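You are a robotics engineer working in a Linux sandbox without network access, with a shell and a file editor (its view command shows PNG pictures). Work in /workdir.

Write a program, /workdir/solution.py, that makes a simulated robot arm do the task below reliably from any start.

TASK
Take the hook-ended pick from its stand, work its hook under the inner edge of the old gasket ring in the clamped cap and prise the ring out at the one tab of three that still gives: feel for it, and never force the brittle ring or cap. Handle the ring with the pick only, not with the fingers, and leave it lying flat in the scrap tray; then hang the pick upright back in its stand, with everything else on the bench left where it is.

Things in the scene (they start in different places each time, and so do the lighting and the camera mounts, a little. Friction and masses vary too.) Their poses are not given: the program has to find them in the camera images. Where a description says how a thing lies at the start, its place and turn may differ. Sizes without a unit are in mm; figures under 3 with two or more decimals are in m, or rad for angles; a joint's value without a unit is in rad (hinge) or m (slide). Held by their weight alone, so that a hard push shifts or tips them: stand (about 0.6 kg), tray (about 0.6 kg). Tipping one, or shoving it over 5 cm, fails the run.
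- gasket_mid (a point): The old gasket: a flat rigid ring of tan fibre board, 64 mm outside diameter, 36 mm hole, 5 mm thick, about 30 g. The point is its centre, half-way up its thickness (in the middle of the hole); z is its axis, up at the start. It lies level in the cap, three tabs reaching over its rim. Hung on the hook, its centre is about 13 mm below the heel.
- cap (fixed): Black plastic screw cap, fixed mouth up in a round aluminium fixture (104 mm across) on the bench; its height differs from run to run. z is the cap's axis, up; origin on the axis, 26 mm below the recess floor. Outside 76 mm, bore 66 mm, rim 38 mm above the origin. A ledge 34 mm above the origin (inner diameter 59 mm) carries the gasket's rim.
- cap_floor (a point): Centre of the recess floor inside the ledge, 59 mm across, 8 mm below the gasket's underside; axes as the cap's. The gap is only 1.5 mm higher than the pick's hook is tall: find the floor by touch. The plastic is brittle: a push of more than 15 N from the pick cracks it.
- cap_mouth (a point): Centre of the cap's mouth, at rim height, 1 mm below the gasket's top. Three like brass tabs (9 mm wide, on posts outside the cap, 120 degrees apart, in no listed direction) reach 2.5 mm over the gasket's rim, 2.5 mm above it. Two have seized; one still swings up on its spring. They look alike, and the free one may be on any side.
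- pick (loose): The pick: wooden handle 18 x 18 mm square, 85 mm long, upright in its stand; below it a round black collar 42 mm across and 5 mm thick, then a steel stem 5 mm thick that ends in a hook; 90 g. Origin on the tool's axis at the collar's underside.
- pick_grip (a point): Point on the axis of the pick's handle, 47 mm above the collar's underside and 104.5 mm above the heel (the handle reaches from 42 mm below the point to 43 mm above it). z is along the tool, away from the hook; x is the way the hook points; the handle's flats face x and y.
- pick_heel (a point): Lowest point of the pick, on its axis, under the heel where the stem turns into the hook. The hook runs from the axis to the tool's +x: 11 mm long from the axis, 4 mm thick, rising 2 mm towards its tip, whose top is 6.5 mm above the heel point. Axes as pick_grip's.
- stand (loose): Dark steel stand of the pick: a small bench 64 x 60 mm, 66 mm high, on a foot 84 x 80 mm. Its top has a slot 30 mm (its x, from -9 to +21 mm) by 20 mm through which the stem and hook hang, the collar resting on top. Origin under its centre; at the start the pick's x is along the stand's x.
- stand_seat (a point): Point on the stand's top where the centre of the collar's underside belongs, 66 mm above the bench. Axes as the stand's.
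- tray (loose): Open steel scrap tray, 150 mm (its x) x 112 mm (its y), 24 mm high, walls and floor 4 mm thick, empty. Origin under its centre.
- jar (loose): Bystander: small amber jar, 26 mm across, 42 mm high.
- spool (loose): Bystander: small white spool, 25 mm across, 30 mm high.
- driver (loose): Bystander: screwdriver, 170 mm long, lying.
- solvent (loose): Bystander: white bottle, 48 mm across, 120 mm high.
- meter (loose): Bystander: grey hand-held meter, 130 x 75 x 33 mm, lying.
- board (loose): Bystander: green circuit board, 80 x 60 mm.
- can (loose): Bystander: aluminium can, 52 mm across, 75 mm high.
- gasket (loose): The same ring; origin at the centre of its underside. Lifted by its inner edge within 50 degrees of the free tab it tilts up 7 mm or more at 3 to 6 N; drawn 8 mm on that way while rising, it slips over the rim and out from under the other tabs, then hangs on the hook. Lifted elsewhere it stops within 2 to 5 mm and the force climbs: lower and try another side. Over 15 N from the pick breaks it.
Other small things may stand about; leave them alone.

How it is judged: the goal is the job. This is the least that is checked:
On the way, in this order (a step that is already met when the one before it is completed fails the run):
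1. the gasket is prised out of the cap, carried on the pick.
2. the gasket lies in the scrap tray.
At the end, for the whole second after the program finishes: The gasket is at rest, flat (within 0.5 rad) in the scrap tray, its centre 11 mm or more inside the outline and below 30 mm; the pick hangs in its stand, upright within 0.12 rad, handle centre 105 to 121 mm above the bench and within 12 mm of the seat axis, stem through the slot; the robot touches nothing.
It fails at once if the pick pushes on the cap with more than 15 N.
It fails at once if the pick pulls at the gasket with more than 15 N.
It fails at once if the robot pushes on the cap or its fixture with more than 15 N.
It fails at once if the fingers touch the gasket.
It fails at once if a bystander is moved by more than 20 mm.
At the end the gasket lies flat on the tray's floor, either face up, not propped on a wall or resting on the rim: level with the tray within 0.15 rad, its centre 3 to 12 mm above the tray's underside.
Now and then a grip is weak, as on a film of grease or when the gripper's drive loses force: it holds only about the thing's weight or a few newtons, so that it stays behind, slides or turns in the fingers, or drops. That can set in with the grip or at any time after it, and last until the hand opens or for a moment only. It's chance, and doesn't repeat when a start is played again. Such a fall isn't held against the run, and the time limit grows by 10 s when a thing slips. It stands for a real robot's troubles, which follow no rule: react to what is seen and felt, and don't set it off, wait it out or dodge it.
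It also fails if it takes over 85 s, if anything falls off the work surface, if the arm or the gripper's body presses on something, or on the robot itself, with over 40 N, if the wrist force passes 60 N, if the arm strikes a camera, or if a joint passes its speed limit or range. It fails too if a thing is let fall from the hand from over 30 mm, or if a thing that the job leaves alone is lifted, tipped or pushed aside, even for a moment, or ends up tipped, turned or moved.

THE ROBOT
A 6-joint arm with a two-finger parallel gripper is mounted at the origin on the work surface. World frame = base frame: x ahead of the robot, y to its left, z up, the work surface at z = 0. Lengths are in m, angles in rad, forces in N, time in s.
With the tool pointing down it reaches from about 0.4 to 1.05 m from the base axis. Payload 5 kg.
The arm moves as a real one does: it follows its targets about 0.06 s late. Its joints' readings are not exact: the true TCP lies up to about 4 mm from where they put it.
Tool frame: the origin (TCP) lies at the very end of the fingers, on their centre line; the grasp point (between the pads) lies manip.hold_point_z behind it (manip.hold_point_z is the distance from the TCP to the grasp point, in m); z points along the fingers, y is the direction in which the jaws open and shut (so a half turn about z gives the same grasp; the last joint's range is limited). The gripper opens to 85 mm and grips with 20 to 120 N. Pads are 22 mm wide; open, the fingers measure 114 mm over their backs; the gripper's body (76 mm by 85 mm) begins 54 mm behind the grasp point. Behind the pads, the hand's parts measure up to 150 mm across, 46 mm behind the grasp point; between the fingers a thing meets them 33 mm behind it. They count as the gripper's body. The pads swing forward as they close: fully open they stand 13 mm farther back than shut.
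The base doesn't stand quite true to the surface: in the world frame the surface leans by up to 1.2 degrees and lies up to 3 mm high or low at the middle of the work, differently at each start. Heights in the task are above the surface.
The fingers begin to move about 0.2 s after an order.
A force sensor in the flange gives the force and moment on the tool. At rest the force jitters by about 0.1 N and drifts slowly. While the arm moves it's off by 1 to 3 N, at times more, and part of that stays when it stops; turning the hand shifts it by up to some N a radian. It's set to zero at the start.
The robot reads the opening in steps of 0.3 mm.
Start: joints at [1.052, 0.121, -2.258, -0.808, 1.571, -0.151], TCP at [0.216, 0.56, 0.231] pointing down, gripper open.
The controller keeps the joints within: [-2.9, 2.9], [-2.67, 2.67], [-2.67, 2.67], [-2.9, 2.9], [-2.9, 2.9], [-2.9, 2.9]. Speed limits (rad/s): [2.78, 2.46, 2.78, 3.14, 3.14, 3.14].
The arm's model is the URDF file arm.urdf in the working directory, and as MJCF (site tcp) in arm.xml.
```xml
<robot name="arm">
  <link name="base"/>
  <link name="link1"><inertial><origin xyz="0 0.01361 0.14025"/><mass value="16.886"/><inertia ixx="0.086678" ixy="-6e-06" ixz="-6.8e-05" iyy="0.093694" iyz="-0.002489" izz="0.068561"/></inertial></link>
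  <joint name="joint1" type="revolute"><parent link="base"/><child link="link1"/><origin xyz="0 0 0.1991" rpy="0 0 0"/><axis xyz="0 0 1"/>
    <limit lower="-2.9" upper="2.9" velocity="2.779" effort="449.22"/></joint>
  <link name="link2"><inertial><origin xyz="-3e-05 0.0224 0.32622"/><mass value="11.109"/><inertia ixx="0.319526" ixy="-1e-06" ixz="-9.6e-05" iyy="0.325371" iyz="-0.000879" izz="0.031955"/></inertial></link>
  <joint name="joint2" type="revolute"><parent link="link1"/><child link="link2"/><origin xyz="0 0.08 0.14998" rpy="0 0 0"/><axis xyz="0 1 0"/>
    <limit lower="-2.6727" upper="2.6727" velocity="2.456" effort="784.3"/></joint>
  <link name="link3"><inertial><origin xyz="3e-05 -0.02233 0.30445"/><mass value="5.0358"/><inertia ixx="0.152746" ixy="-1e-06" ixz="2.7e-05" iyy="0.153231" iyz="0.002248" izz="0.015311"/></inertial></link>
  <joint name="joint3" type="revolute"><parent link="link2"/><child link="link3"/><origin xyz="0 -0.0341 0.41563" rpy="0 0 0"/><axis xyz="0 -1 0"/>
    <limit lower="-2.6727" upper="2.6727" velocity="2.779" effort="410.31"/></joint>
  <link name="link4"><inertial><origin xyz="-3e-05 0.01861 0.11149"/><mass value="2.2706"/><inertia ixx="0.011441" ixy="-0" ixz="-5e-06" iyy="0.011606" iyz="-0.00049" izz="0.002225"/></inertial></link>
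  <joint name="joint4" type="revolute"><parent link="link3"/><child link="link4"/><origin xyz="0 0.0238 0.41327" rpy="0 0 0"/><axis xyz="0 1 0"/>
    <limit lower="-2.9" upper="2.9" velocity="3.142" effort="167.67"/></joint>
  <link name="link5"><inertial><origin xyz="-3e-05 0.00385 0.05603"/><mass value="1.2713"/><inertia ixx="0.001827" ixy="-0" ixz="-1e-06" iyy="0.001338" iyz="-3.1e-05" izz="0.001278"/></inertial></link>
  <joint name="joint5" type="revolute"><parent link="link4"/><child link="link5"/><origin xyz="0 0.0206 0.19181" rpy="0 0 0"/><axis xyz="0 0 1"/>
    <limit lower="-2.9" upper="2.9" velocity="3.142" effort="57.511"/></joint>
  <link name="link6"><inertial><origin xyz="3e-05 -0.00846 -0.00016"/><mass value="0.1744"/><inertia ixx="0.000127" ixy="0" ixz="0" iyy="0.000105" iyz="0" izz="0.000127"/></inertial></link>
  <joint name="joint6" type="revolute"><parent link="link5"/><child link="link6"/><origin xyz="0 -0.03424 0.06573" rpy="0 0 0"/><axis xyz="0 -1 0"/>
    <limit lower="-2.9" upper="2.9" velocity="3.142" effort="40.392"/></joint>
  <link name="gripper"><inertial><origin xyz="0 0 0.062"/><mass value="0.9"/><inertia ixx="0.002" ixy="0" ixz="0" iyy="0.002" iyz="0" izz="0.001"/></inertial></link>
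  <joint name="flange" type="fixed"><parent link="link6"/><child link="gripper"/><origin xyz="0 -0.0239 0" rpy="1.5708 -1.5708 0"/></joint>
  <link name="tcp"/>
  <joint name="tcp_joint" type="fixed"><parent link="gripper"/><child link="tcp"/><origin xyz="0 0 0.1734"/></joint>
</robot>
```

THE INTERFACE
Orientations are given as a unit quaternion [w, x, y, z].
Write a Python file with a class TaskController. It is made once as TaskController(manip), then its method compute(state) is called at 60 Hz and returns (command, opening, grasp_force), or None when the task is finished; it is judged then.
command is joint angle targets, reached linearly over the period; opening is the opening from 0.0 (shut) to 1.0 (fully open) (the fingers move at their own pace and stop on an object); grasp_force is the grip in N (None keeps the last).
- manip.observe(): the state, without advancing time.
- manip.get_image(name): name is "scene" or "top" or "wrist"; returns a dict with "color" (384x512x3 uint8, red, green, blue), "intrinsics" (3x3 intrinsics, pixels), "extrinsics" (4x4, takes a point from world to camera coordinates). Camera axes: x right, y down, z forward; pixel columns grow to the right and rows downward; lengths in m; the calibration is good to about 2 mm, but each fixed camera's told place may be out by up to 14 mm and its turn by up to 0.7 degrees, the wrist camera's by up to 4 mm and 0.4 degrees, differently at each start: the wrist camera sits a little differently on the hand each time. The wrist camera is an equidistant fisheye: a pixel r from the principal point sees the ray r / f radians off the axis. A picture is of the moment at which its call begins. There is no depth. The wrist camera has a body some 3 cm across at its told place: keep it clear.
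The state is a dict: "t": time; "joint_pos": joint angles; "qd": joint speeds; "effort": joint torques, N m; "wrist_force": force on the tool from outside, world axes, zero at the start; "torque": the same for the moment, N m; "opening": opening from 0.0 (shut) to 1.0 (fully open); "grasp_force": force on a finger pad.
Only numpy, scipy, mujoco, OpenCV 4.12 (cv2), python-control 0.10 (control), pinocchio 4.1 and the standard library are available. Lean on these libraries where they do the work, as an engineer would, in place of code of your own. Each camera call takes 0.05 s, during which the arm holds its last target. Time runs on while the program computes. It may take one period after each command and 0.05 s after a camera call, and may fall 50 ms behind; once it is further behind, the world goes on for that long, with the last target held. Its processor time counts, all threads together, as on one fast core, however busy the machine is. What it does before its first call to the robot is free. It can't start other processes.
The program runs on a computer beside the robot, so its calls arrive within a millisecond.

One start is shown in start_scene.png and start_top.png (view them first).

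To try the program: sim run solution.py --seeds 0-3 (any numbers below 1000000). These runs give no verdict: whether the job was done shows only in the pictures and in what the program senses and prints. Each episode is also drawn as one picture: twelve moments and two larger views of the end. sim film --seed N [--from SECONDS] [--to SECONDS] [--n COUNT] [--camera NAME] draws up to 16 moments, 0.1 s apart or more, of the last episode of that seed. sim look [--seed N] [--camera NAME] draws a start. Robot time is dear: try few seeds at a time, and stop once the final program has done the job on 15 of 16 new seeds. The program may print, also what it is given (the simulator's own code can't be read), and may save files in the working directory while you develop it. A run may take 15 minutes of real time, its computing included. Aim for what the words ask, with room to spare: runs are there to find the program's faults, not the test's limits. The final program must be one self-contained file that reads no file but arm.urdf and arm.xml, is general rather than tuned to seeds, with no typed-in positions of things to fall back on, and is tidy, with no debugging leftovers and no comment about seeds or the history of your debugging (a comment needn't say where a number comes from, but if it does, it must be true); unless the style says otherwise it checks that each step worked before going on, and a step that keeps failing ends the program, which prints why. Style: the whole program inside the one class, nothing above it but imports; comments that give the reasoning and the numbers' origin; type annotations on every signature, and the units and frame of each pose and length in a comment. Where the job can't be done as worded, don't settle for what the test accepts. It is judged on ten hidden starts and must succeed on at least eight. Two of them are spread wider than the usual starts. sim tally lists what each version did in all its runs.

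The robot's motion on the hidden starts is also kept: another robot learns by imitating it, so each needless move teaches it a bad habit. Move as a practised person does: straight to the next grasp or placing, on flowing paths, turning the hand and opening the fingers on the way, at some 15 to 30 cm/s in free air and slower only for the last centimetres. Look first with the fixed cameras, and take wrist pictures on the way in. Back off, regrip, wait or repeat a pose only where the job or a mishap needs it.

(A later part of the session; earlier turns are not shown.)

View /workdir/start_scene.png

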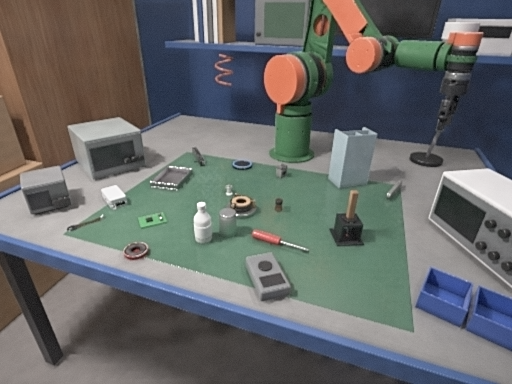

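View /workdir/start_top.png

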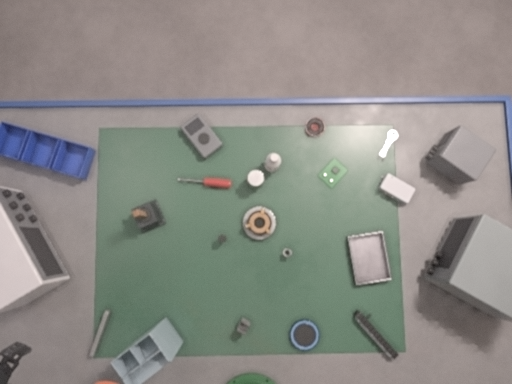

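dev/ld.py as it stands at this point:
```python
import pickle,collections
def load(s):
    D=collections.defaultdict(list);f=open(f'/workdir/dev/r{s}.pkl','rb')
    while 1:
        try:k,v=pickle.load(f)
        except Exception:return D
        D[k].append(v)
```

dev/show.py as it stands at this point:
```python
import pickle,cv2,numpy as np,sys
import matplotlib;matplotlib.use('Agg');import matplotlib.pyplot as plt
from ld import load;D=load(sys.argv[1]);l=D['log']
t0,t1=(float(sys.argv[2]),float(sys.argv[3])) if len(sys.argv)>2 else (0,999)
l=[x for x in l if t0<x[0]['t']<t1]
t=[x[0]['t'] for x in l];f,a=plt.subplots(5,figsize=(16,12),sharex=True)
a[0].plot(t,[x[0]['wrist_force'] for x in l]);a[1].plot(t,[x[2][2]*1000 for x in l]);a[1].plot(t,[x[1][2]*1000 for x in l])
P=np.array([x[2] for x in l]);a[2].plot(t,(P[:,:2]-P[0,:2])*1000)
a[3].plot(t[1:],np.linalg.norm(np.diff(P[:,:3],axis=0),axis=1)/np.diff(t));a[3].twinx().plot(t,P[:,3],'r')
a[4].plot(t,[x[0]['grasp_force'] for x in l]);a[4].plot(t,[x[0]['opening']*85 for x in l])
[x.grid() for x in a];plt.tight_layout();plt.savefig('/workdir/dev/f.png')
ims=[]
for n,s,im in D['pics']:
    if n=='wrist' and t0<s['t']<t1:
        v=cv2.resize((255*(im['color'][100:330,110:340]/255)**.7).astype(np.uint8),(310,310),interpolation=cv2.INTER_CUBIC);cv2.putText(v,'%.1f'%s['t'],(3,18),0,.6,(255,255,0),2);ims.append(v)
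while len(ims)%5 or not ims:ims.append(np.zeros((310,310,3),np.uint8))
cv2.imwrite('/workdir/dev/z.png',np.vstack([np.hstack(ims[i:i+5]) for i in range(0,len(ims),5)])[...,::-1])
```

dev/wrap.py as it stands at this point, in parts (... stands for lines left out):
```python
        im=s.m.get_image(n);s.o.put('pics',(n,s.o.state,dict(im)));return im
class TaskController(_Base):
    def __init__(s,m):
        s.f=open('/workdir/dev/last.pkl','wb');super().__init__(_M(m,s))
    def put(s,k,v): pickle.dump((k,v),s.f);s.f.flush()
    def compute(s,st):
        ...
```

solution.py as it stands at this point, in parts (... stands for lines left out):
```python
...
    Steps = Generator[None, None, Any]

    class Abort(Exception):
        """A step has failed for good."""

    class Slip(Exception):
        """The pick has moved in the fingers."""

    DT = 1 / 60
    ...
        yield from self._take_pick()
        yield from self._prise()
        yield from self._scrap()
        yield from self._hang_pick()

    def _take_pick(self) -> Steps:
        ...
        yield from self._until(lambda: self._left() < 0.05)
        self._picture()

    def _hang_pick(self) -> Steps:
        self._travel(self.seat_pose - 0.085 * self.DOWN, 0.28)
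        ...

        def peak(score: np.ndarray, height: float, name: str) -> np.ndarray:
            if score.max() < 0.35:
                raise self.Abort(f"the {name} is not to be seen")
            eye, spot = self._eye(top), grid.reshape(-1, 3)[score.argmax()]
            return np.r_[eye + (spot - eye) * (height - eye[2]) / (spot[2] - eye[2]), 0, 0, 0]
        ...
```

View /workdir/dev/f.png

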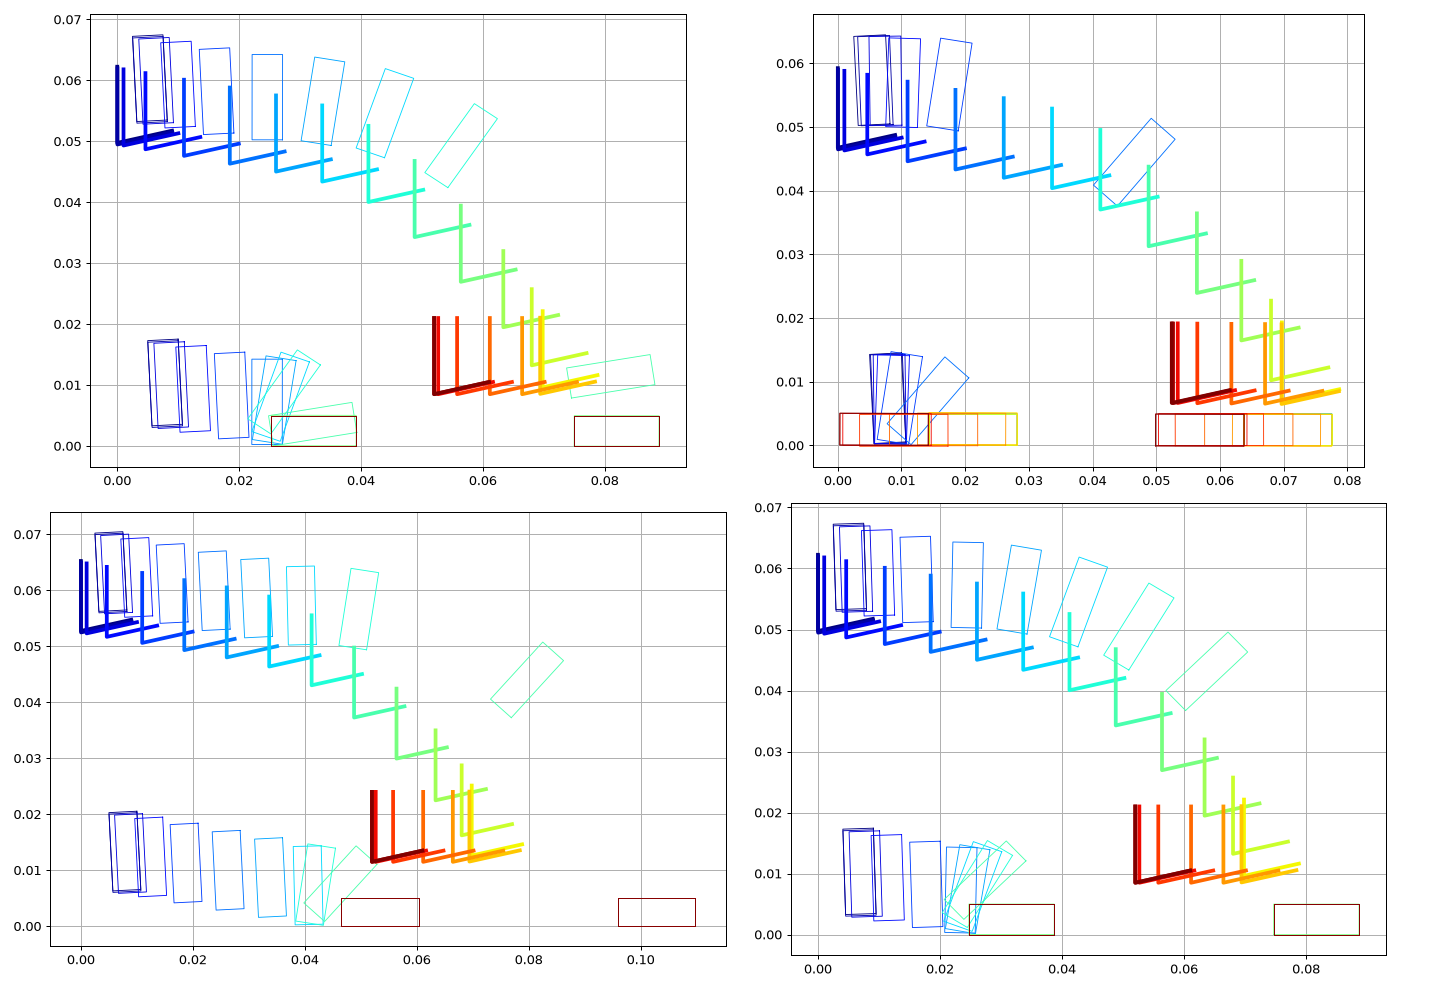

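```bash
cd /workdir; cp solution.py dev/v0_solution.py; cat > solution.py <<'E'
import collections
from typing import Any, Callable, Generator

import cv2
import mujoco
import numpy as np
from scipy.spatial.transform import Rotation


class TaskController:
    """Prises a gasket out of a cap with a hooked pick, scraps it and hangs the pick up again.

    The job is a generator that is advanced once per control period.

    Lengths are in m, angles in rad, forces in N, times in s. Poses come in two kinds:
      hand pose   [x, y, z, yaw, pitch] of the TCP, world frame. Yaw is the heading of the tool's x
                  (the camera's side); pitch is about the jaws' axis, 0 with the fingers down.
      thing pose  [x, y, z, yaw, roll, pitch], world frame unless it says "hand frame".
    The hand frame is the tool frame turned over: origin at the TCP, x to the camera, z up the hand.
    A heading is the direction in which the hook points, about the world's z.
    """

    Steps = Generator[None, None, Any]

    class Abort(Exception):
        """A step has failed for good."""

    class Slip(Exception):
        """The pick has moved in the fingers."""

    PERIOD = 1 / 60
    UP = np.array([0.0, 0.0, 1.0, 0.0, 0.0])  # as a change of hand pose

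    # Sizes from the task sheet, m.
    SEAT = 0.066  # the stand's top, above the bench
    HANDLE = (0.005, 0.090)  # the handle's two ends, above the collar's underside
    STEM = 0.0575  # the collar's underside, above the heel
    RECESS = 0.013  # the gasket's top, above the cap's floor
    EDGE = 0.0155  # the stem's axis from the gasket's centre when it meets the hole's edge (18 - 2.5 mm)
    HANG = 0.045  # the lowest point of the hanging gasket, below the heel (13 + 32 mm)
    TRAY_FLOOR = 0.004  # above the tray's underside

    # The grasp point, m above the collar's underside: 22 mm below the handle's end, which thus stays
    # 11 mm clear of the palm.
    GRIP = 0.068
    # Whatever is carried stays this high, m, world z: over the 120 mm bottle on a leaning bench.
    CLEAR = 0.135

    # Colour mixes (red, green, blue) in which a thing is brighter than what surrounds it.
    TAN, NOT_GREEN, DARK_NOT_GREEN = (1, 0, -1), (1, -2, 1), (1, -3, 1)

    def __init__(self, manip: Any) -> None:
        self.model = mujoco.MjModel.from_xml_path("arm.xml")
        self.data = mujoco.MjData(self.model)
        self.manip = manip
        self.state = manip.observe()
        self.joints = np.array(self.state["joint_pos"], float)  # last joint targets
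        self.pose = self._measured()  # commanded hand pose
        self.moves: list[dict] = []  # strokes under way; they add up
        self.haste = 0  # periods for which the strokes run fast, to make up for a camera call
        self.opening = 1.0
        self.forces: collections.deque = collections.deque(maxlen=15)  # the last 0.25 s, world axes

        self.mount_error = np.zeros(3)  # of the wrist camera, camera frame
        self.hand_to_camera = np.eye(4)
        self.stand = self.ring = self.tray = np.zeros(6)  # thing poses: underside, top face, underside
        self.headings: list[float] = []  # towards the tabs not yet found seized
        self.seat: np.ndarray | None = None  # hand pose that holds the hanging pick, less the grip's offsets
        self.hook = 0.0  # heading less the hand's yaw: 0 or pi
        self.held: np.ndarray | None = None  # thing pose of the handle's grasp point, hand frame
        self.held_seen = np.zeros(6)  # the same as the camera last saw it; only its changes are trusted
        self.steps = self._job()

    def compute(self, state: dict) -> tuple[np.ndarray, float, float] | None:
        self.state = state
        self.forces.append(np.array(state["wrist_force"]))
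        try:
            next(self.steps)
        except StopIteration:
            return None
        except self.Abort as reason:
            print(f"Stopped: {reason}.")
            return None
        self._advance()
        # A firm grip: only the pads' friction keeps the pick from pivoting when the hook is pushed.
        return self._solve(self.pose), self.opening, 110.0

    # ---------------------------------------------------------------- the job

    def _job(self) -> Steps:
        yield from self._survey()
        try:
            yield from self._fetch_gasket()
            yield from self._scrap_gasket()
        except self.Abort:
            if self.held is not None:
                yield from self._hang_pick()
                yield from self._until(lambda: not self.moves)
            raise
        yield from self._hang_pick()
        yield from self._until(lambda: self._left() < 0.001)
        if self._fit_handle((yield from self._picture()), self.stand, 8)[1] < 0.5:
            raise self.Abort("the pick is not seen upright in its stand")
        yield from self._until(lambda: not self.moves)

    def _fetch_gasket(self) -> Steps:
        """Ends with the gasket on the hook. A grip that slips is renewed, with the pick back in its stand."""
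        for _ in range(4):
            try:
                yield from self._take_pick()
                yield from self._prise()
                return
            except self.Slip as slip:
                print(f"{self.state['t']:.1f} s: {slip}; taking a new grip.")
                if self.held is not None:
                    yield from self._hang_pick()
        raise self.Abort("the pick keeps slipping")

    def _take_pick(self) -> Steps:
        """Grasps the handle from above and draws the pick out of its slot."""
        def grasp(above: float) -> np.ndarray:
            yaw = self._reachable(self.stand[3] - self.hook, self.stand)
            return np.r_[handle, yaw, 0] + (above - self.manip.hold_point_z) * self.UP

        handle = self._place(self.stand, [0, 0, self.SEAT + self.GRIP])
        self.opening = 0.6  # 51 mm: 16 mm to spare on either side of the handle
        if self.seat is None:
            # The fingertips stay some 70 mm above the handle until the wrist camera has seen it.
            self._travel(grasp(0.115), 0.29)
            yield from self._until(lambda: self._left() < 0.045)
            self._see_stand((yield from self._picture()), True)
            handle = self._place(self.stand, [0, 0, self.SEAT + self.GRIP])
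        self._go(grasp(0.06), 0.15)
        yield from self._until(lambda: self._left() < 0.025)
        image = yield from self._picture()
        self._see_stand(image, False)
        pick, quality = self._fit_handle(image, self.stand, 8)
        if quality < 0.5:
            raise self.Abort("the pick is not seen upright in its stand")
        handle = self._place(pick, [0, 0, self.SEAT + self.GRIP])
        self._go(grasp(0.0), 0.12)
        yield from self._until(lambda: self._left() < 0.002)

        self.opening = 0.0  # the fingers start 0.2 s later, when the hand has arrived
        yield from self._until(lambda: self.state["opening"] < 0.24, 1.5)
        yield from self._wait(0.1)
        if not self._gripping():
            self.opening = 0.6
            yield from self._until(lambda: self.state["opening"] > 0.5, 1.5)
            raise self.Slip("the fingers did not close on the handle")
        hand = self._measured()
        # The jaws have centred the handle across them; along them it lies where it was seen.
        self.held = np.array([(handle - hand[:3]) @ self._along(hand[3])[:3], 0, handle[2] - hand[2], 0, 0, 0])
        self.held_seen = self._fit_held((yield from self._picture()), self.held)[0]
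        if self.seat is None:
            self.seat = np.r_[self._heel(), hand[3] + self.hook]

        self._go(self._over(self.seat, self.CLEAR - self.seat[2], self.seat[3]), 0.17)
        # 62 mm take the hook out of the slot. The grip is checked before that, while the handle would
        # still be between the pads had the pick stayed behind.
        yield from self._until(lambda: self._heel()[2] > self.seat[2] + 0.012)
        self._check_grip((yield from self._picture()))
        yield from self._until(lambda: self._heel()[2] > self.seat[2] + 0.062)

    def _prise(self) -> Steps:
        """Tries the tabs in turn until one gives, and lifts the gasket out there."""
        # The tabs are taken in one sweep of the wrist, from the nearer end.
        self.headings.sort(key=lambda h: self._reachable(h - self.hook, self.ring))
        turns = [abs(self._reachable(h - self.hook, self.ring) - self.pose[3]) for h in self.headings]
        if turns[-1] < turns[0]:
            self.headings.reverse()
        self._travel(self._over(self.ring, self.CLEAR - self.ring[2], self.headings[0]), 0.27)
        yield from self._until(lambda: self._left() < 0.04)
        for _ in range(2):
            floor = yield from self._enter_cap()
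            try:
                while not (yield from self._try_tab(floor)):
                    if len(self.headings) == 1:
                        raise self.Abort("none of the three tabs gives")
                    yield from self._unhook(floor)
                    self.headings.pop(0)
                yield from self._draw_out()
            except (self.Slip, self.Abort):
                yield from self._leave_cap()
                raise
            self._go(self._over(self._heel(), self.CLEAR + self.HANG - self._heel()[2], self.headings[0]), 0.10)
            yield from self._until(lambda: self._left() < 0.055)
            image = yield from self._picture()
            self._follow_grip(image)
            if self._fit_ring(image, self.ring)[1] < 0.5:
                if self._on_hook(image):
                    return
                raise self.Abort("the gasket is neither in the cap nor on the hook")
        raise self.Abort("the gasket stays in the cap")

    def _enter_cap(self) -> Steps:
        """Lowers the hook through the gasket's hole. Returns the world z of the cap's floor, by touch."""
        # The stem goes in 3 mm behind the centre, which leaves 10 mm in front of the hook's tip.
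        for height, speed in ((0.03, 0.14), (0.004 - self.RECESS, 0.06)):
            yield from self._until(lambda: self._left() < 0.04 or height > 0)
            image = yield from self._picture()
            self._check_grip(image)
            self.ring, quality = self._fit_ring(image, self.ring)
            if quality < 0.4:
                raise self.Abort("the gasket is not seen in the cap")
            self._go(self._over(self.ring, height, self.headings[0], -0.003), speed)
            yield from self._until(lambda: self._left() < (0.022 if height > 0 else 0.003))
        # At 4 mm/s the floor is felt and the hand stopped by about 6 N, of the 15 N that crack it.
        self._go(self._goal() - 0.011 * self.UP, 0.004)
        if not (yield from self._feel(-self.UP, 2.5)):
            slipped = self._follow_grip((yield from self._picture()))
            yield from self._leave_cap()
            raise self.Slip("the pick gave way on the floor") if slipped else self.Abort("the cap's floor is not felt")
        return self._heel()[2]

    def _try_tab(self, floor: float) -> Steps:
        """Slides the hook under the gasket towards the next tab and lifts. True if the tab gives."""
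        heading = self.headings[0]
        out = self._along(self._reachable(heading - self.hook, self.ring) + self.hook)
        # The hook has 1.5 mm of headroom: it travels half-way up, 0.7 mm above the floor.
        level = floor + 0.0007 - self.ring[2]
        if abs(self._over(self.ring, level, heading)[3] - self._goal()[3]) > 0.05:
            self._go(self._over(self.ring, level, heading), 0.03)
            yield from self._until(lambda: self._left() < 0.002)
        else:
            self._go(self._goal() + 0.0007 * self.UP, 0.01)
        self._go(self._over(self.ring, level, heading, self.EDGE - 0.004), 0.025)
        yield from self._until(lambda: self._left() < 0.004)
        self._go(self._goal() + 0.009 * out, 0.009)
        yield from self._feel(out, 2.0)
        self._go(self._goal() - 0.0007 * out, 0.01)  # so that the stem does not rub while lifting
        yield from self._wait(0.15)

        # A seized side stops by 6.5 mm above the floor (1.5 + 5), the free one passes 8.5 (1.5 + 7)
        # at up to 6 N. The pull is given up at 7.5 N, half of what breaks the gasket.
        self._go(self._goal() + 0.009 * self.UP, 0.006)
        stopped = yield from self._feel(self.UP, 7.5)
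        risen = self._heel()[2] - floor
        # A pick that slides in the fingers feels just like a tab that gives.
        self._check_grip((yield from self._picture()))
        return not stopped or risen > 0.0085

    def _unhook(self, floor: float) -> Steps:
        """Lets the gasket down again and draws the hook back towards the middle of the hole."""
        self._go(self._goal() + (floor + 0.0009 - self._heel()[2]) * self.UP, 0.015)
        yield from self._until(lambda: self._left() < 0.002)
        self._go(self._over(self.ring, floor + 0.0009 - self.ring[2], self.headings[0]), 0.035)
        yield from self._until(lambda: self._left() < 0.009)

    def _draw_out(self) -> Steps:
        """Draws the tilted gasket over the rim, out from under the seized tabs."""
        out = self._along(self.pose[3] + self.hook)
        # The spring's pull, 3 to 6 N, is on the hook already; 6 N more on top of it is a snag.
        self._go(self._goal() + 0.0085 * out + 0.007 * self.UP, 0.012)
        snagged = yield from self._feel(out + self.UP, 6.0, 0.001)
        if not snagged:
            self._go(self._goal() + 0.012 * self.UP, 0.018)
            snagged = yield from self._feel(self.UP, 5.0, 0.003)
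        self._check_grip((yield from self._picture()))
        if snagged:
            raise self.Abort("the gasket snags and is not to be forced")

    def _leave_cap(self) -> Steps:
        """Takes the empty hook out of the cap from wherever it is in there."""
        heading = self.pose[3] + self.hook
        ahead = (self._heel() - self.ring[:3]) @ self._along(heading)[:3]
        if ahead > 0.005:  # the tip, 11 mm farther on, may be under the gasket
            self._go(self._over(self.ring, self._heel()[2] - self.ring[2], heading, min(ahead, self.EDGE)), 0.015)
            yield from self._until(lambda: not self.moves)
            # The gasket lies on its ledge again once the heel is 1.5 mm from the floor.
            self._go(self._over(self.ring, 0.001 - self.RECESS, heading, min(ahead, self.EDGE)), 0.005)
            if (yield from self._feel(-self.UP, 7.0)):
                self._go(self._goal() + 0.001 * self.UP, 0.01)
            self._go(self._goal() - (min(ahead, self.EDGE) + 0.003) * self._along(heading), 0.03)
            yield from self._until(lambda: self._left() < 0.002)
        self._go(self._goal() + (self.CLEAR - self._heel()[2]) * self.UP, 0.12)
        yield from self._until(lambda: self._left() < 0.05)

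    def _scrap_gasket(self) -> Steps:
        """Stands the hanging gasket on the tray's floor and tips it forward, off the hook."""
        # Tipping needs the tray's length. Of its two directions, take the one that turns the wrist least.
        def turning(heading: float) -> float:
            yaw = self._reachable(heading - self.hook, self.tray)
            short = abs(np.sin(yaw - heading))
            return abs(yaw - self.pose[3]) + abs(yaw - self.seat[3] + self.hook) + 50 * short

        flip = min((0, np.pi), key=lambda a: turning(self.tray[3] + a))
        # Heights of the heel are counted from where the gasket just touches the floor; distances run along
        # the tray from its centre. The gasket falls within some -45 to +50 mm, the walls are at 71 mm.
        def over(height: float, ahead: float) -> np.ndarray:
            return self._over(self.tray, self.TRAY_FLOOR + self.HANG + height, self.tray[3] + flip, ahead)

        lifted = self.CLEAR - self.TRAY_FLOOR
        self._travel(over(lifted, -0.05), 0.2)
        yield from self._until(lambda: self._left() < 0.035)
        for attempt in range(3):
            for height, speed, left in ((0.05, 0.14, 0.025), (0.005 - 0.006 * attempt, 0.08, 0.006)):
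                image = yield from self._picture()
                self._follow_grip(image)
                self._see_tray(image)
                self._go(over(height, -0.05), speed)
                yield from self._until(lambda: self._left() < left)
            # A slope of 1 in 3 lets the gasket lean well over before it leaves the hook, and allows
            # for 5 mm of error in the floor's height.
            self._go(over(-0.013 - 0.006 * attempt, 0.005), 0.06)
            yield from self._until(lambda: self._left() < 0.006)
            self._go(over(self.CLEAR - self.HANG, 0.005), 0.15)
            yield from self._until(lambda: self._left() < 0.05)
            image = yield from self._picture()
            self._follow_grip(image)
            if self._in_tray(image):
                return
            if not self._on_hook(image):
                raise self.Abort("the gasket is not seen flat in the tray")
        raise self.Abort("the gasket does not come off the hook")

    def _hang_pick(self) -> Steps:
        """Lowers the pick into its slot until the collar is felt to rest, lets go and starts upwards."""
        def over(height: float) -> np.ndarray:
            return self._over(self.seat, height, self.seat[3])

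        if np.linalg.norm(self._heel()[:2] - self.seat[:2]) > 0.01:
            self._travel(over(self.CLEAR - self.seat[2]), 0.28)
            yield from self._until(lambda: self._left() < 0.03)
            self._go(over(0.075), 0.15)  # the hook is 17 mm above the stand's top
            yield from self._until(lambda: self._left() < 0.035)
            self._follow_grip((yield from self._picture()))
            self._go(over(0.075), 0.1)
            yield from self._until(lambda: self._left([1, 1, 0, 0.08, 0.2]) < 0.004)
        for _ in range(3):
            self._go(over(0.003), 0.09)
            if not (yield from self._feel(-self.UP, 8.0, 0.002)):
                self._go(self._goal() - 0.008 * self.UP, 0.005)
                yield from self._feel(-self.UP, 2.5)
            self._follow_grip((yield from self._picture()))
            if self._heel()[2] < self.seat[2] + 0.008:
                break
            self._go(over(0.07), 0.08)  # the hook has landed beside the slot
            yield from self._until(lambda: not self.moves)
        else:
            self.held = None
            raise self.Abort("the pick does not go into its slot")
        self.opening, self.held = 0.6, None
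        if not (yield from self._until(lambda: self.state["opening"] > 0.35, 1.5)):
            raise self.Abort("the fingers do not open")
        self._go(np.r_[self.seat[:2], self.seat[2] + self.STEM + self.HANDLE[1] + 0.025, self.pose[3], 0], 0.15)

    # ---------------------------------------------------------------- the pick in the hand

    def _gripping(self) -> bool:
        """The handle is 18 mm thick: 0.21 of the full opening."""
        return 0.14 < self.state["opening"] < 0.28

    def _follow_grip(self, image: dict) -> bool:
        """Brings self.held up to date with the picture. True if the pick has moved in the fingers."""
        seen, quality = self._fit_held(image, self.held_seen)
        if quality < 0.6:
            guesses = [self.held_seen + [0, 0, z, 0, 0, pitch] for z, pitch in
                       [(z / 1000, 0) for z in (10, 5, -5, -10, -15, -20, -26, -32)] + [(0, p) for p in (-.3, -.15, .15, .3)]]
            seen, quality = max((self._fit_held(image, g) for g in guesses), key=lambda fit: fit[1])
        if not self._gripping():
            self.held = None
            raise self.Abort("the pick has dropped")
        change = (seen - self.held_seen) * [1, 0, 1, 0, 0, 1]
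        if abs(change[2]) < 0.002 and abs(change[5]) < 0.035:  # less is within the fit's scatter
            return False
        self.held, self.held_seen = self.held + change, seen
        return True

    def _check_grip(self, image: dict) -> None:
        if self._follow_grip(image):
            self._halt()
            raise self.Slip("the pick has moved in the fingers")

    def _heel_offset(self, yaw: float, pitch: float) -> np.ndarray:
        """From the TCP to the heel, world axes, for a hand of this yaw and pitch."""
        return Rotation.from_euler("yz", [pitch, yaw]).apply(self._place(self.held, [0, 0, -self.GRIP - self.STEM]))

    def _heel(self) -> np.ndarray:
        """Where the heel is now, world frame."""
        hand = self._measured()
        return hand[:3] + self._heel_offset(hand[3], hand[4])

    def _over(self, place: np.ndarray, height: float, heading: float, ahead: float = 0.0) -> np.ndarray:
        """The hand pose that holds the pick upright, its heel `height` above a world point and `ahead` of it."""
        yaw, pitch = self._reachable(heading - self.hook, place), -self.held[5]
        heel = place[:3] + ahead * self._along(yaw + self.hook)[:3] + [0, 0, height]
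        return np.r_[heel - self._heel_offset(yaw, pitch), yaw, pitch]

    # ---------------------------------------------------------------- motion

    @staticmethod
    def _along(heading: float) -> np.ndarray:
        """The level unit step in a direction, as a change of hand pose."""
        return np.array([np.cos(heading), np.sin(heading), 0, 0, 0])

    @staticmethod
    def _reachable(yaw: float, place: np.ndarray) -> float:
        """The turn of `yaw` that the last joint allows over a world point, or the nearest that it does."""
        # With the hand down, yaw = joint 1 - joint 6; the arm's plane passes 90 mm beside the base axis.
        base = np.arctan2(place[1], place[0]) - np.arcsin(0.09 / np.hypot(place[0], place[1]))
        return base + np.clip((yaw - base + np.pi) % (2 * np.pi) - np.pi, -2.78, 2.78)

    def _frame(self, joints: np.ndarray) -> tuple[np.ndarray, np.ndarray]:
        """Position and axes of the tool frame, world frame."""
        self.data.qpos[:] = joints
        mujoco.mj_kinematics(self.model, self.data)
        return self.data.site_xpos[0].copy(), self.data.site_xmat[0].reshape(3, 3).copy()

    def _measured(self) -> np.ndarray:
        """The hand pose according to the joint readings."""
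        joints = self.state["joint_pos"]
        place, axes = self._frame(joints)
        rough = joints[0] - joints[5]  # tells which whole turn the yaw is on
        yaw = rough + (np.arctan2(axes[0, 1], -axes[1, 1]) - rough + np.pi) % (2 * np.pi) - np.pi
        return np.r_[place, yaw, -np.arcsin(axes[2, 0])]

    def _solve(self, pose: np.ndarray) -> np.ndarray:
        """Joint targets for a hand pose: Newton steps from the last ones, which are always near."""
        wanted = Rotation.from_euler("xyz", [np.pi, pose[4], pose[3]]).as_matrix()
        jacobian = np.zeros((6, 6))
        for _ in range(2):
            place, axes = self._frame(self.joints)
            mujoco.mj_comPos(self.model, self.data)
            mujoco.mj_jacSite(self.model, self.data, jacobian[:3], jacobian[3:], 0)
            error = np.r_[pose[:3] - place, Rotation.from_matrix(wanted @ axes.T).as_rotvec()]
            self.joints = self.joints + np.linalg.solve(jacobian, error)
        return self.joints

    def _goal(self) -> np.ndarray:
        """The hand pose at which the strokes under way will end."""
        return self.pose + sum(m["step"] * (1 - m["done"]) - m["bow"] * 4 * m["done"] * (1 - m["done"])
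                               for m in self.moves)

    def _left(self, weights: list | tuple = (1, 1, 1, 0.08, 0.2)) -> float:
        """The way still to go, m; turns count as arcs of the camera's and of the hook's radius."""
        return float(np.linalg.norm((self._goal() - self.pose) * weights))

    def _go(self, goal: np.ndarray, speed: float, bow: np.ndarray | float = 0.0) -> None:
        """Adds a stroke to a hand pose. Begun before the last has ended, it rounds the corner between them."""
        step = goal - self._goal()
        cruise = max(np.linalg.norm(step[:3]) / speed, abs(step[3]) / 1.8, abs(step[4]) / 0.8, self.PERIOD)
        # The shoulder's servo rings at 1.6 Hz (measured); ramps of 0.75 s keep its overshoot near 0.5 mm.
        # Slow strokes hardly excite it and get shorter ones.
        ramp = min(0.75, 0.15 + 12 * speed)
        self.moves.append({"step": step, "bow": bow, "cruise": cruise, "ramp": ramp, "t": 0.0, "done": 0.0})

    def _travel(self, goal: np.ndarray, speed: float) -> None:
        """A stroke that bows outwards where the straight line would leave the reach, which starts at 0.4 m."""
        start = self._goal()
        share = np.linspace(0.15, 0.85, 15)
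        line = start[:2] + share[:, None] * (goal - start)[:2]
        radius = np.linalg.norm(line, axis=1)
        need = (min(0.46, np.hypot(*start[:2]), np.hypot(*goal[:2])) - radius) / (4 * share * (1 - share))
        worst = need.argmax()
        self._go(goal, speed, np.r_[line[worst] / radius[worst] * max(need[worst], 0), 0, 0, 0])

    def _advance(self) -> None:
        """Moves the commanded pose on by one period. Each stroke's speed rises and falls as a cosine."""
        def run_up(t: float, ramp: float) -> float:
            u = min(max(t / ramp, 0), 1)
            return ramp * (u - np.sin(np.pi * u) / np.pi) / 2 + max(t - ramp, 0)

        for m in self.moves:
            m["t"] += self.PERIOD * (1.5 if self.haste else 1)
            old = m["done"]
            m["done"] = new = (run_up(m["t"], m["ramp"]) - run_up(m["t"] - m["cruise"], m["ramp"])) / m["cruise"]
            self.pose = self.pose + (new - old) * (m["step"] + m["bow"] * 4 * (1 - new - old))
        self.moves = [m for m in self.moves if m["t"] < m["cruise"] + m["ramp"]]
        self.haste = max(self.haste - 1, 0)

    def _halt(self) -> None:
        """Brings the strokes under way to rest within 0.3 s."""
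        before = self.pose
        self._advance()
        velocity, self.pose = (self.pose - before) / self.PERIOD, before
        # The second half of a stroke with this peak speed.
        self.moves = [{"step": velocity * 0.3, "bow": 0.0, "cruise": 0.3, "ramp": 0.3, "t": 0.3, "done": 0.5}]

    def _until(self, condition: Callable[[], bool], timeout: float = 15.0) -> Steps:
        """Lets time pass until the condition holds (True) or the time is up (False)."""
        end = self.state["t"] + timeout
        while not condition():
            if self.state["t"] > end:
                return False
            yield
        return True

    def _wait(self, seconds: float) -> Steps:
        yield from self._until(lambda: False, seconds)

    def _feel(self, way: np.ndarray, limit: float, left: float = 0.0) -> Steps:
        """Goes on until at most `left` remains (False) or the resistance to `way` has grown by `limit` (True)."""
        way = way / np.linalg.norm(way)
        zero = np.median(self.forces, axis=0)  # the sensor's offset wanders with every move
        while self._left() > left:
            yield
            if (zero - (self.forces[-1] + self.forces[-2]) / 2) @ way[:3] > limit:
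                # The target runs 0.06 s ahead of the hand: take that back, or the push would grow on.
                self.moves = []
                self.pose = self.pose + way * ((self._measured() - self.pose) @ way)
                return True
        return False

    # ---------------------------------------------------------------- cameras

    def _picture(self) -> Steps:
        """A wrist picture. The call holds the arm for three periods, made up for just before and after."""
        if self._left() > 0.002:
            self.haste = 6
            yield from self._until(lambda: self.haste <= 3)
        image = dict(self.manip.get_image("wrist"), fisheye=True)
        image["extrinsics"] = np.array(image["extrinsics"])
        image["extrinsics"][:3, 3] += self.mount_error
        return image

    def _in_hand_frame(self, image: dict) -> dict:
        return dict(image, extrinsics=self.hand_to_camera)

    @staticmethod
    def _project(image: dict, points: np.ndarray) -> np.ndarray:
        """Pixels (column, row) of points given in the frame of the image's extrinsics."""
        seen = points @ image["extrinsics"][:3, :3].T + image["extrinsics"][:3, 3]
        off_axis = np.hypot(seen[..., 0], seen[..., 1]) + 1e-12
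        scale = np.arctan2(off_axis, seen[..., 2]) / off_axis if image["fisheye"] else 1 / seen[..., 2]
        return seen[..., :2] * (image["intrinsics"][0, 0] * scale)[..., None] + image["intrinsics"][:2, 2]

    @staticmethod
    def _place(pose: np.ndarray, points: np.ndarray | list) -> np.ndarray:
        """Takes points from a thing's own frame to the frame that its pose is given in."""
        return np.asarray(points) @ Rotation.from_euler("xyz", pose[[4, 5, 3]]).as_matrix().T + pose[:3]

    @staticmethod
    def _eye(image: dict, pose: np.ndarray) -> np.ndarray:
        """The camera's position in a thing's own frame."""
        eye = -image["extrinsics"][:3, :3].T @ image["extrinsics"][:3, 3]
        return Rotation.from_euler("xyz", pose[[4, 5, 3]]).inv().apply(eye - pose[:3])

    @staticmethod
    def _sample(picture: np.ndarray, pixels: np.ndarray) -> np.ndarray:
        """The picture's values at a 2-D array of pixels."""
        return cv2.remap(picture, pixels.astype(np.float32), None, cv2.INTER_LINEAR, borderMode=cv2.BORDER_REPLICATE)

    @staticmethod
    def _mix(image: dict, weights: tuple) -> np.ndarray:
        """A smoothed mix of the colour planes; kept with the image."""
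        if weights not in image:
            mixed = cv2.transform(image["color"].astype(np.float32), np.float32([weights]))
            image[weights] = cv2.GaussianBlur(mixed, (0, 0), 0.7)
        return image[weights]

    def _colours(self, image: dict, points: np.ndarray) -> tuple[np.ndarray, np.ndarray, np.ndarray]:
        """At a 2-D array of points: how tan (0 to 1), how like the green mat (0 to 1), and log brightness."""
        r, g, b = cv2.split(self._sample(image["color"], self._project(image, points)).astype(np.float32) + 4)
        total = r + g + b
        too_red = np.maximum(0, r - g - 1.5 * (g - b))  # keeps out the screwdriver's handle
        return (np.clip((r - b - 2 * too_red) / total / 0.1, 0, 1), np.clip((2 * g - r - b) / total / 0.08, 0, 1),
                np.log(total))

    # ---------------------------------------------------------------- fitting outlines
    # An outline is an array [n, 3, 3]: for each of n marks its position, the direction of the edge there
    # and the way out of the thing, all in the thing's own frame.

    @staticmethod
    def _line(a: list, b: list, outward: list, count: int = 8) -> np.ndarray:
        points = np.linspace(a, b, count + 2)[1:-1]
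        return np.stack(np.broadcast_arrays(points, np.subtract(b, a), np.array(outward, float)), axis=1)

    @staticmethod
    def _circle(radius: float, sign: int, count: int) -> np.ndarray:
        angle = np.arange(count) * 2 * np.pi / count
        out = np.c_[np.cos(angle), np.sin(angle), 0 * angle]
        return np.stack([out * radius, np.cross([0, 0, 1], out), out * sign], axis=1)

    def _box(self, half: tuple, low: float, high: float, eye: np.ndarray, count: int) -> np.ndarray:
        """The silhouette of an upright box, `half` its x and y size, from an eye above it."""
        corners = np.array([[1, -1], [1, 1], [-1, 1], [-1, -1]]) * half
        normals = np.array([[1, 0], [0, 1], [-1, 0], [0, -1]])
        facing = ((eye[:2] - corners) * normals).sum(axis=1) > 0
        edges = []
        for i in range(4):
            z = low if facing[i] else high
            edges.append(self._line([*corners[i], z], [*corners[(i + 1) % 4], z], [*normals[i], 0], count))
            if high - low > 0.01 and facing[i] != facing[i - 1]:
                outward = normals[i - 1] if facing[i] else normals[i]
                edges.append(self._line([*corners[i], low], [*corners[i], high], [*outward, 0], count))
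        return np.concatenate(edges)

    def _outside(self, image: dict, pose: np.ndarray, outline: np.ndarray, *others: np.ndarray) -> np.ndarray:
        """The marks of an outline that the picture shows outside the other outlines of the same thing."""
        pixels = [self._project(image, self._place(pose, o[:, 0])).astype(np.float32) for o in (outline, *others)]
        hulls = [cv2.convexHull(p) for p in pixels[1:]]
        return outline[[all(cv2.pointPolygonTest(h, p, True) < -1 for h in hulls) for p in pixels[0].tolist()]]

    def _fit(self, image: dict, parts: list, guess: np.ndarray, spread: list, reach: int) -> tuple[np.ndarray, float]:
        """Moves a thing's outline onto the picture's edges.

        parts: (colour mix, outline) pairs. spread: how far each entry of the guessed thing pose may be out.
        reach: pixels over which the outline is first slid about as a whole.
        Returns the thing pose and its quality: the share of the outline that lies on an edge.
        """
        marks = np.concatenate([outline for _, outline in parts])
        cuts = np.cumsum([len(outline) for _, outline in parts])[:-1]
        prior = 1 / np.square(spread)

        def pixels(at: np.ndarray, nudge: np.ndarray | float = 0.0) -> np.ndarray:
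            return self._project(image, self._place(at, marks[:, 0] + nudge))

        def read(where: np.ndarray) -> np.ndarray:
            return np.concatenate([self._sample(self._mix(image, mix), part)
                                   for (mix, _), part in zip(parts, np.split(where, cuts))])

        pose = guess
        for window in (4, 3, 2.5):  # pixels searched on either side of each mark
            centre = drawn = pixels(pose)
            along = pixels(pose, 1e-3 * marks[:, 1]) - drawn
            normal = along[:, ::-1] * [1, -1] / np.linalg.norm(along, axis=1, keepdims=True)
            normal *= np.sign(((pixels(pose, 1e-4 * marks[:, 2]) - drawn) * normal).sum(axis=1, keepdims=True))
            if reach:
                shifts = np.mgrid[-reach:reach + 1:2, -reach:reach + 1:2].reshape(2, -1).T
                contrast = read((drawn - 2 * normal)[:, None] + shifts) - read((drawn + 2 * normal)[:, None] + shifts)
                centre, reach = drawn + shifts[np.tanh(contrast / 30).sum(axis=0).argmax()], 0
            # Each mark's edge is the steepest fall, over 2 pixels, on the way out.
            offsets = np.arange(-window - 1, window + 1.01, 0.25)
            profile = read(centre[:, None] + offsets[:, None] * normal[:, None])
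            fall = profile[:, :-8] - profile[:, 8:]
            best = fall.argmax(axis=1)
            found = (fall.max(axis=1) > 4) & (best > 0) & (best < fall.shape[1] - 1)
            miss = offsets[4 + best] + ((centre - drawn) * normal).sum(axis=1)
            slope = np.stack([((pixels(pose + h) - drawn) * normal).sum(axis=1) for h in 1e-4 * np.eye(6)], axis=1) / 1e-4
            # Reweighted least squares: marks that are hidden or have caught another edge lose their say.
            weight = found * 1.0
            for _ in range(5):
                step = np.linalg.solve(slope.T @ (weight[:, None] * slope) + np.diag(prior),
                                       slope.T @ (weight * miss) + prior * (guess - pose))
                rest = miss - slope @ step
                weight = found / (1 + (rest / 0.7) ** 2)
            pose = pose + step
        return pose, float(np.mean(found * np.exp(-rest ** 2 / 2)))

    def _fit_ring(self, image: dict, guess: np.ndarray, depth: float = 0.02) -> tuple[np.ndarray, float]:
        """The gasket's top face, lying level; `depth` is how far its height may be out."""
        parts = [(self.TAN, np.concatenate([self._circle(0.032, 1, 36), self._circle(0.018, -1, 24)]))]
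        for reach in (28, 0):
            guess, quality = self._fit(image, parts, guess, [0.02, 0.02, depth, 1e-4, 1e-4, 1e-4], reach)
        return guess, quality

    def _fit_tray(self, image: dict, guess: np.ndarray, depth: float, reach: int) -> tuple[np.ndarray, float]:
        """The tray by its rim: its outer walls mirror the mat and cannot be told from it."""
        rim = self._box((0.075, 0.056), 0.024, 0.024, np.zeros(3), 12)
        return self._fit(image, [(self.NOT_GREEN, rim)], guess, [0.02, 0.02, depth, 0.15, 0.003, 0.003], reach)

    def _handle(self, image: dict, stand: np.ndarray) -> np.ndarray:
        """The outline of the handle of the hanging pick, stand frame."""
        return self._box((0.009, 0.009), *np.add(self.HANDLE, self.SEAT), self._eye(image, stand), 7)

    def _fit_stand(self, image: dict, guess: np.ndarray, depth: float, reach: int) -> tuple[np.ndarray, float]:
        """The stand with the pick in it."""
        eye, handle = self._eye(image, guess), self._handle(image, guess)
        foot = self._box((0.042, 0.040), 0.0, 0.004, eye, 12)
        top = self._box((0.032, 0.030), self.SEAT, self.SEAT, eye, 12)
        body = self._box((0.032, 0.030), 0.0, self.SEAT, eye, 12)
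        steel = np.concatenate([self._outside(image, guess, foot, body, handle),
                                self._outside(image, guess, top, foot, handle)])
        return self._fit(image, [(self.TAN, handle), (self.NOT_GREEN, steel)], guess,
                         [0.02, 0.02, depth, 0.3, depth, depth], reach)

    def _fit_handle(self, image: dict, stand: np.ndarray, reach: int) -> tuple[np.ndarray, float]:
        """The hanging pick alone, which need not be dead on its seat, as the stand pose that would centre it."""
        return self._fit(image, [(self.TAN, self._handle(image, stand))], stand,
                         [0.005, 0.005, 5e-4, 0.02, 0.003, 0.003], reach)

    def _fit_held(self, image: dict, guess: np.ndarray) -> tuple[np.ndarray, float]:
        """The handle between the pads, hand frame: it can slide along the fingers and pivot about the jaws' axis."""
        low, high = np.subtract(self.HANDLE, self.GRIP)
        outline = [self._line([0.009, -0.009, low], [0.009, 0.009, low], [1, 0, 0], 12),
                   self._line([-0.009, -0.009, high], [-0.009, 0.009, high], [-1, 0, 0], 12),
                   self._line([0.009, 0.009, low], [0.009, 0.009, high], [0, 1, 0], 12)]
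        self._mix(image, self.TAN)
        return self._fit(self._in_hand_frame(image), [(self.TAN, np.concatenate(outline))], guess,
                         [1e-4, 0.002, 0.01, 1e-3, 0.005, 0.1], 0)

    # ---------------------------------------------------------------- finding the things

    def _survey(self) -> Steps:
        """Finds everything in the top camera's picture, to about 15 mm: its mounting is no better known."""
        top = dict(self.manip.get_image("top"), fisheye=False)
        self._calibrate((yield from self._picture()))
        # A map of the arm's reach, world frame, 20 mm above the bench, in 4 mm cells.
        x, y = np.meshgrid(np.arange(0.25, 1.0, 0.004), np.arange(-0.6, 0.6, 0.004), indexing="ij")
        grid = np.dstack([x, y, np.full_like(x, 0.02)])
        tan, mat, bright = self._colours(top, grid)
        u, v = np.mgrid[-26:27, -26:27] * 0.004
        radius = np.hypot(u, v)

        def mean(plane: np.ndarray, mask: np.ndarray, *less: np.ndarray) -> np.ndarray:
            """About every cell, the mean under one mask less the means under the others."""
            kernel = mask / mask.sum() - sum(m / m.sum() for m in less)
            return cv2.filter2D(plane, -1, kernel.astype(np.float32), borderType=cv2.BORDER_REPLICATE)

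        def peak(score: np.ndarray, height: float, name: str) -> np.ndarray:
            """The thing pose at the best cell, moved along the line of sight to the height of what was seen."""
            if score.max() < 0.35:  # a perfect match scores 1
                raise self.Abort(f"the {name} is not to be seen")
            eye, cell = self._eye(top, np.zeros(6)), grid.reshape(-1, 3)[score.argmax()]
            return np.r_[eye + (cell - eye) * (height - eye[2]) / (cell[2] - eye[2]), 0, 0, 0]

        # The gasket: a tan band round a dark hole, at least 39 mm up. The tabs: three brass patches round it.
        band = (radius > 0.020) & (radius < 0.032)
        guess = peak(mean(tan, band) * np.clip(2 * mean(bright, band, radius < 0.014), 0, 1), 0.045, "gasket")
        self.ring = self._fit_ring(top, guess, 1e-4)[0]
        around = self._circle(1.0, 1, 72)[:, 0]
        brass = self._colours(top, self.ring[:3] + np.linspace(0.036, 0.043, 4)[:, None, None] * around)[0].mean(axis=0)
        first = np.angle(brass @ (around[:, 0] + 1j * around[:, 1]) ** 3) / 3
        self.headings = [first + k * 2 * np.pi / 3 for k in range(3)]

        # The pick: a lone tan spot amid dark steel. The stand is too nearly square for this camera to give
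        # more than its yaw within a quarter turn.
        lone = mean(tan, radius < 0.011) - 2 * mean(tan, (radius > 0.028) & (radius < 0.040))
        away = np.hypot(x - self.ring[0], y - self.ring[1]) > 0.07
        guess = peak(lone * mean(1 - mat, radius < 0.035) * away, self.SEAT + self.GRIP, "pick") * [1, 1, 0, 0, 0, 0]
        self.stand = max((self._fit_stand(top, guess + [0, 0, 0, a, 0, 0], 0.001, 2)
                          for a in np.radians(np.arange(-90, 90, 15))), key=lambda fit: fit[1])[0]
        self.stand[3] = (self.stand[3] + np.pi / 4) % (np.pi / 2) - np.pi / 4

        # The tray: a rectangle of its size with mat all round and none inside.
        scores = {}
        for a in np.radians(np.arange(-90, 90, 15)):
            out = np.maximum(abs(u * np.cos(a) + v * np.sin(a)) - 0.075, abs(v * np.cos(a) - u * np.sin(a)) - 0.056)
            scores[a] = mean(mat, abs(out - 0.008) < 0.006, abs(out + 0.008) < 0.006, out < 0)
        turn = max(scores, key=lambda a: scores[a].max())
        guess = peak(scores[turn], 0.024, "tray") * [1, 1, 0, 0, 0, 0] + [0, 0, 0, turn, 0, 0]
        self.tray = self._fit_tray(top, guess, 0.001, 0)[0]

    def _calibrate(self, image: dict) -> None:
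        """Corrects the wrist camera's told place by where it sees the wide-open pads."""
        place, axes = self._frame(self.state["joint_pos"])
        self.hand_to_camera = image["extrinsics"] @ np.block([[axes * [1, -1, -1], place[:, None]], [0, 0, 0, 1]])
        # Hand frame: faces 85 mm apart, ends 13 mm behind the TCP. The rubber shows 20 mm wide (measured).
        outline = []
        for y in (-0.0425, 0.0425):
            front, back = [0.01, y, 0.013], [-0.01, y, 0.013]
            outline += [self._line(front, back, [0, 0, -1]), self._line(back, [-0.01, y, 0.048], [-1, 0, 0]),
                        self._line(front, [0.01, np.sign(y) * 0.05, 0.013], [0, 0, -1], 6)]
        shift, quality = self._fit(self._in_hand_frame(image), [(self.DARK_NOT_GREEN, np.concatenate(outline))],
                                   np.zeros(6), [0.003, 0.003, 0.003, 0.004, 1e-4, 1e-4], 12)
        if quality > 0.5:  # else the told place, good to 4 mm, has to do
            self.mount_error = self.hand_to_camera[:3, :3] @ shift[:3]
            self.hand_to_camera[:3, 3] += self.mount_error

    def _see_stand(self, image: dict, first: bool) -> None:
        """Updates the stand's pose; the first time also which of its sides is the longer."""
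        pose, quality = self._fit_stand(image, self.stand, 0.006, 28 if first else 8)
        turns = (0, -np.sign(pose[3]) * np.pi / 2) if first else (0,)
        level = [1, 1, 1, 1, 0, 0] if first else 1
        pose, quality = max((self._fit_stand(image, pose * level + [0, 0, 0, a, 0, 0], 0.006, 0) for a in turns),
                            key=lambda fit: fit[1])
        if quality < 0.45:
            raise self.Abort("the stand is not seen with the pick in it")
        self.stand = pose

    def _see_tray(self, image: dict) -> None:
        pose, quality = self._fit_tray(image, self._fit_tray(image, self.tray, 0.008, 28)[0], 0.008, 0)
        if quality < 0.35:
            raise self.Abort("the tray is not seen")
        self.tray = pose

    def _on_hook(self, image: dict) -> bool:
        """Whether the lower half of a gasket is seen hanging from the hook, at any likely swing and twist."""
        angle = np.linspace(np.pi, 2 * np.pi, 15)
        arc = 0.025 * np.c_[0 * angle, np.cos(angle), np.sin(angle)] - [0, 0, 0.018]  # from the point of suspension
        hook = self._place(self.held, [0.005 * np.cos(self.hook), 0, 0.005 - self.GRIP - self.STEM])
        arcs = [self._place(np.r_[hook, twist, 0, swing], arc)
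                for twist in np.linspace(-0.6, 0.6, 7) for swing in np.linspace(-0.3, 0.3, 7)]
        return self._colours(self._in_hand_frame(image), np.array(arcs))[0].mean(axis=1).max() > 0.55

    def _in_tray(self, image: dict) -> bool:
        """Whether the gasket is seen lying flat on the tray's floor."""
        top = self.TRAY_FLOOR + 0.005
        u, v = np.mgrid[-0.07:0.0701:0.002, -0.052:0.0521:0.002]
        floor = self._place(self.tray, np.dstack([u, v, np.full_like(u, top)]))
        radius = np.hypot(*np.mgrid[-16:17, -16:17] * 0.002)
        band = (radius > 0.019) & (radius < 0.031)
        kernel = np.float32(band / band.sum() - (radius < 0.016) / (radius < 0.016).sum())
        score = cv2.filter2D(self._colours(image, floor)[0], -1, kernel, borderType=cv2.BORDER_CONSTANT)
        guess = np.r_[floor.reshape(-1, 3)[score.argmax()], 0, 0, 0]
        pose, quality = self._fit_ring(image, guess, 0.005)
        return quality > 0.5 and abs(pose[2] - guess[2]) < 0.01
E
cat > dev/wrap.py <<'E'

import pickle,sys
np.set_printoptions(precision=4,suppress=True,linewidth=160)
_Base=TaskController
class _M:
    def __init__(s,m,o): s.m=m;s.o=o;s.hold_point_z=m.hold_point_z
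    def observe(s): return s.m.observe()
    def get_image(s,n):
        im=s.m.get_image(n);s.o.put('pics',(n,s.o.state,dict(im)));return im
class TaskController(_Base):
    def __init__(s,m):
        s.f=open('/workdir/dev/last.pkl','wb');super().__init__(_M(m,s))
    def put(s,k,v): pickle.dump((k,v),s.f);s.f.flush()
    def say(s,*a): s.put('say','%5.1f '%s.state['t']+' '.join('%.4g'%x if isinstance(x,float) else str(x) for x in a))
    def compute(s,st):
        r=super().compute(st);s.put('log',(st,s.pose.copy(),s._measured()))
        return r
    def _feel(s,way,limit,left=0.):
        n=sys._getframe(1).f_code.co_name;z=np.median(s.forces,axis=0);g=super()._feel(way,limit,left);pk=0
        try:
            while 1:
                next(g);pk=max(pk,np.linalg.norm(s.forces[-1]-z));yield
        except StopIteration as e: r=e.value
        ref={'_hang_pick':s.seat}.get(n,s.ring);d=s._heel()-ref[:3];a=s._along(s.pose[3]+s.hook)[:2]
        s.say('feel',n,limit,r,'ahead %.1f side %.1f z %.1f pk %.1f'%(d[:2]@a*1e3,(a[0]*d[1]-a[1]*d[0])*1e3,d[2]*1e3,pk));return r
    def _fit_held(s,im,g):
        r=super()._fit_held(im,g);s.lh=r;return r
    def _follow_grip(s,im):
        o=s.held_seen;r=super()._follow_grip(im);s.say('   grip',r,np.round((s.lh[0]-o)[[2,5]]*1e3,1),s.lh[1]);return r
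    def _fit_ring(s,*a):
        r=super()._fit_ring(*a);s.say('ring',r[0][:3],r[1]);return r
    def _fit_handle(s,*a):
        r=super()._fit_handle(*a);s.say('handle',r[0][:4],r[1]);return r
    def _fit_stand(s,*a):
        r=super()._fit_stand(*a)
        if a[0]['fisheye']:s.say('stand',r[0],r[1]);s.put('stand',(a[0]['color'],a[0]['intrinsics'],a[0]['extrinsics'],r))
        return r
    def _fit_tray(s,*a):
        r=super()._fit_tray(*a)
        if not a[3]:s.say('tray',r[0][:4],r[1])
        return r
    def _on_hook(s,im):
        r=super()._on_hook(im);s.say('on_hook',r);return r
E
cat > dev/mk.sh <<'E'
#!/bin/bash
cd /workdir
cat solution.py dev/wrap.py $EXTRA > dev/logged.py
for s in "$@"; do sim run dev/logged.py --seeds $s | grep -v '^1 run'; mv dev/last.pkl dev/r$s.pkl; [ -z "$Q" ] && (cd dev; python -c "
from ld import load
print('\n'.join(load($s)['say']))"); done; true
E
dev/mk.sh 1; python dev/show.py 1
```

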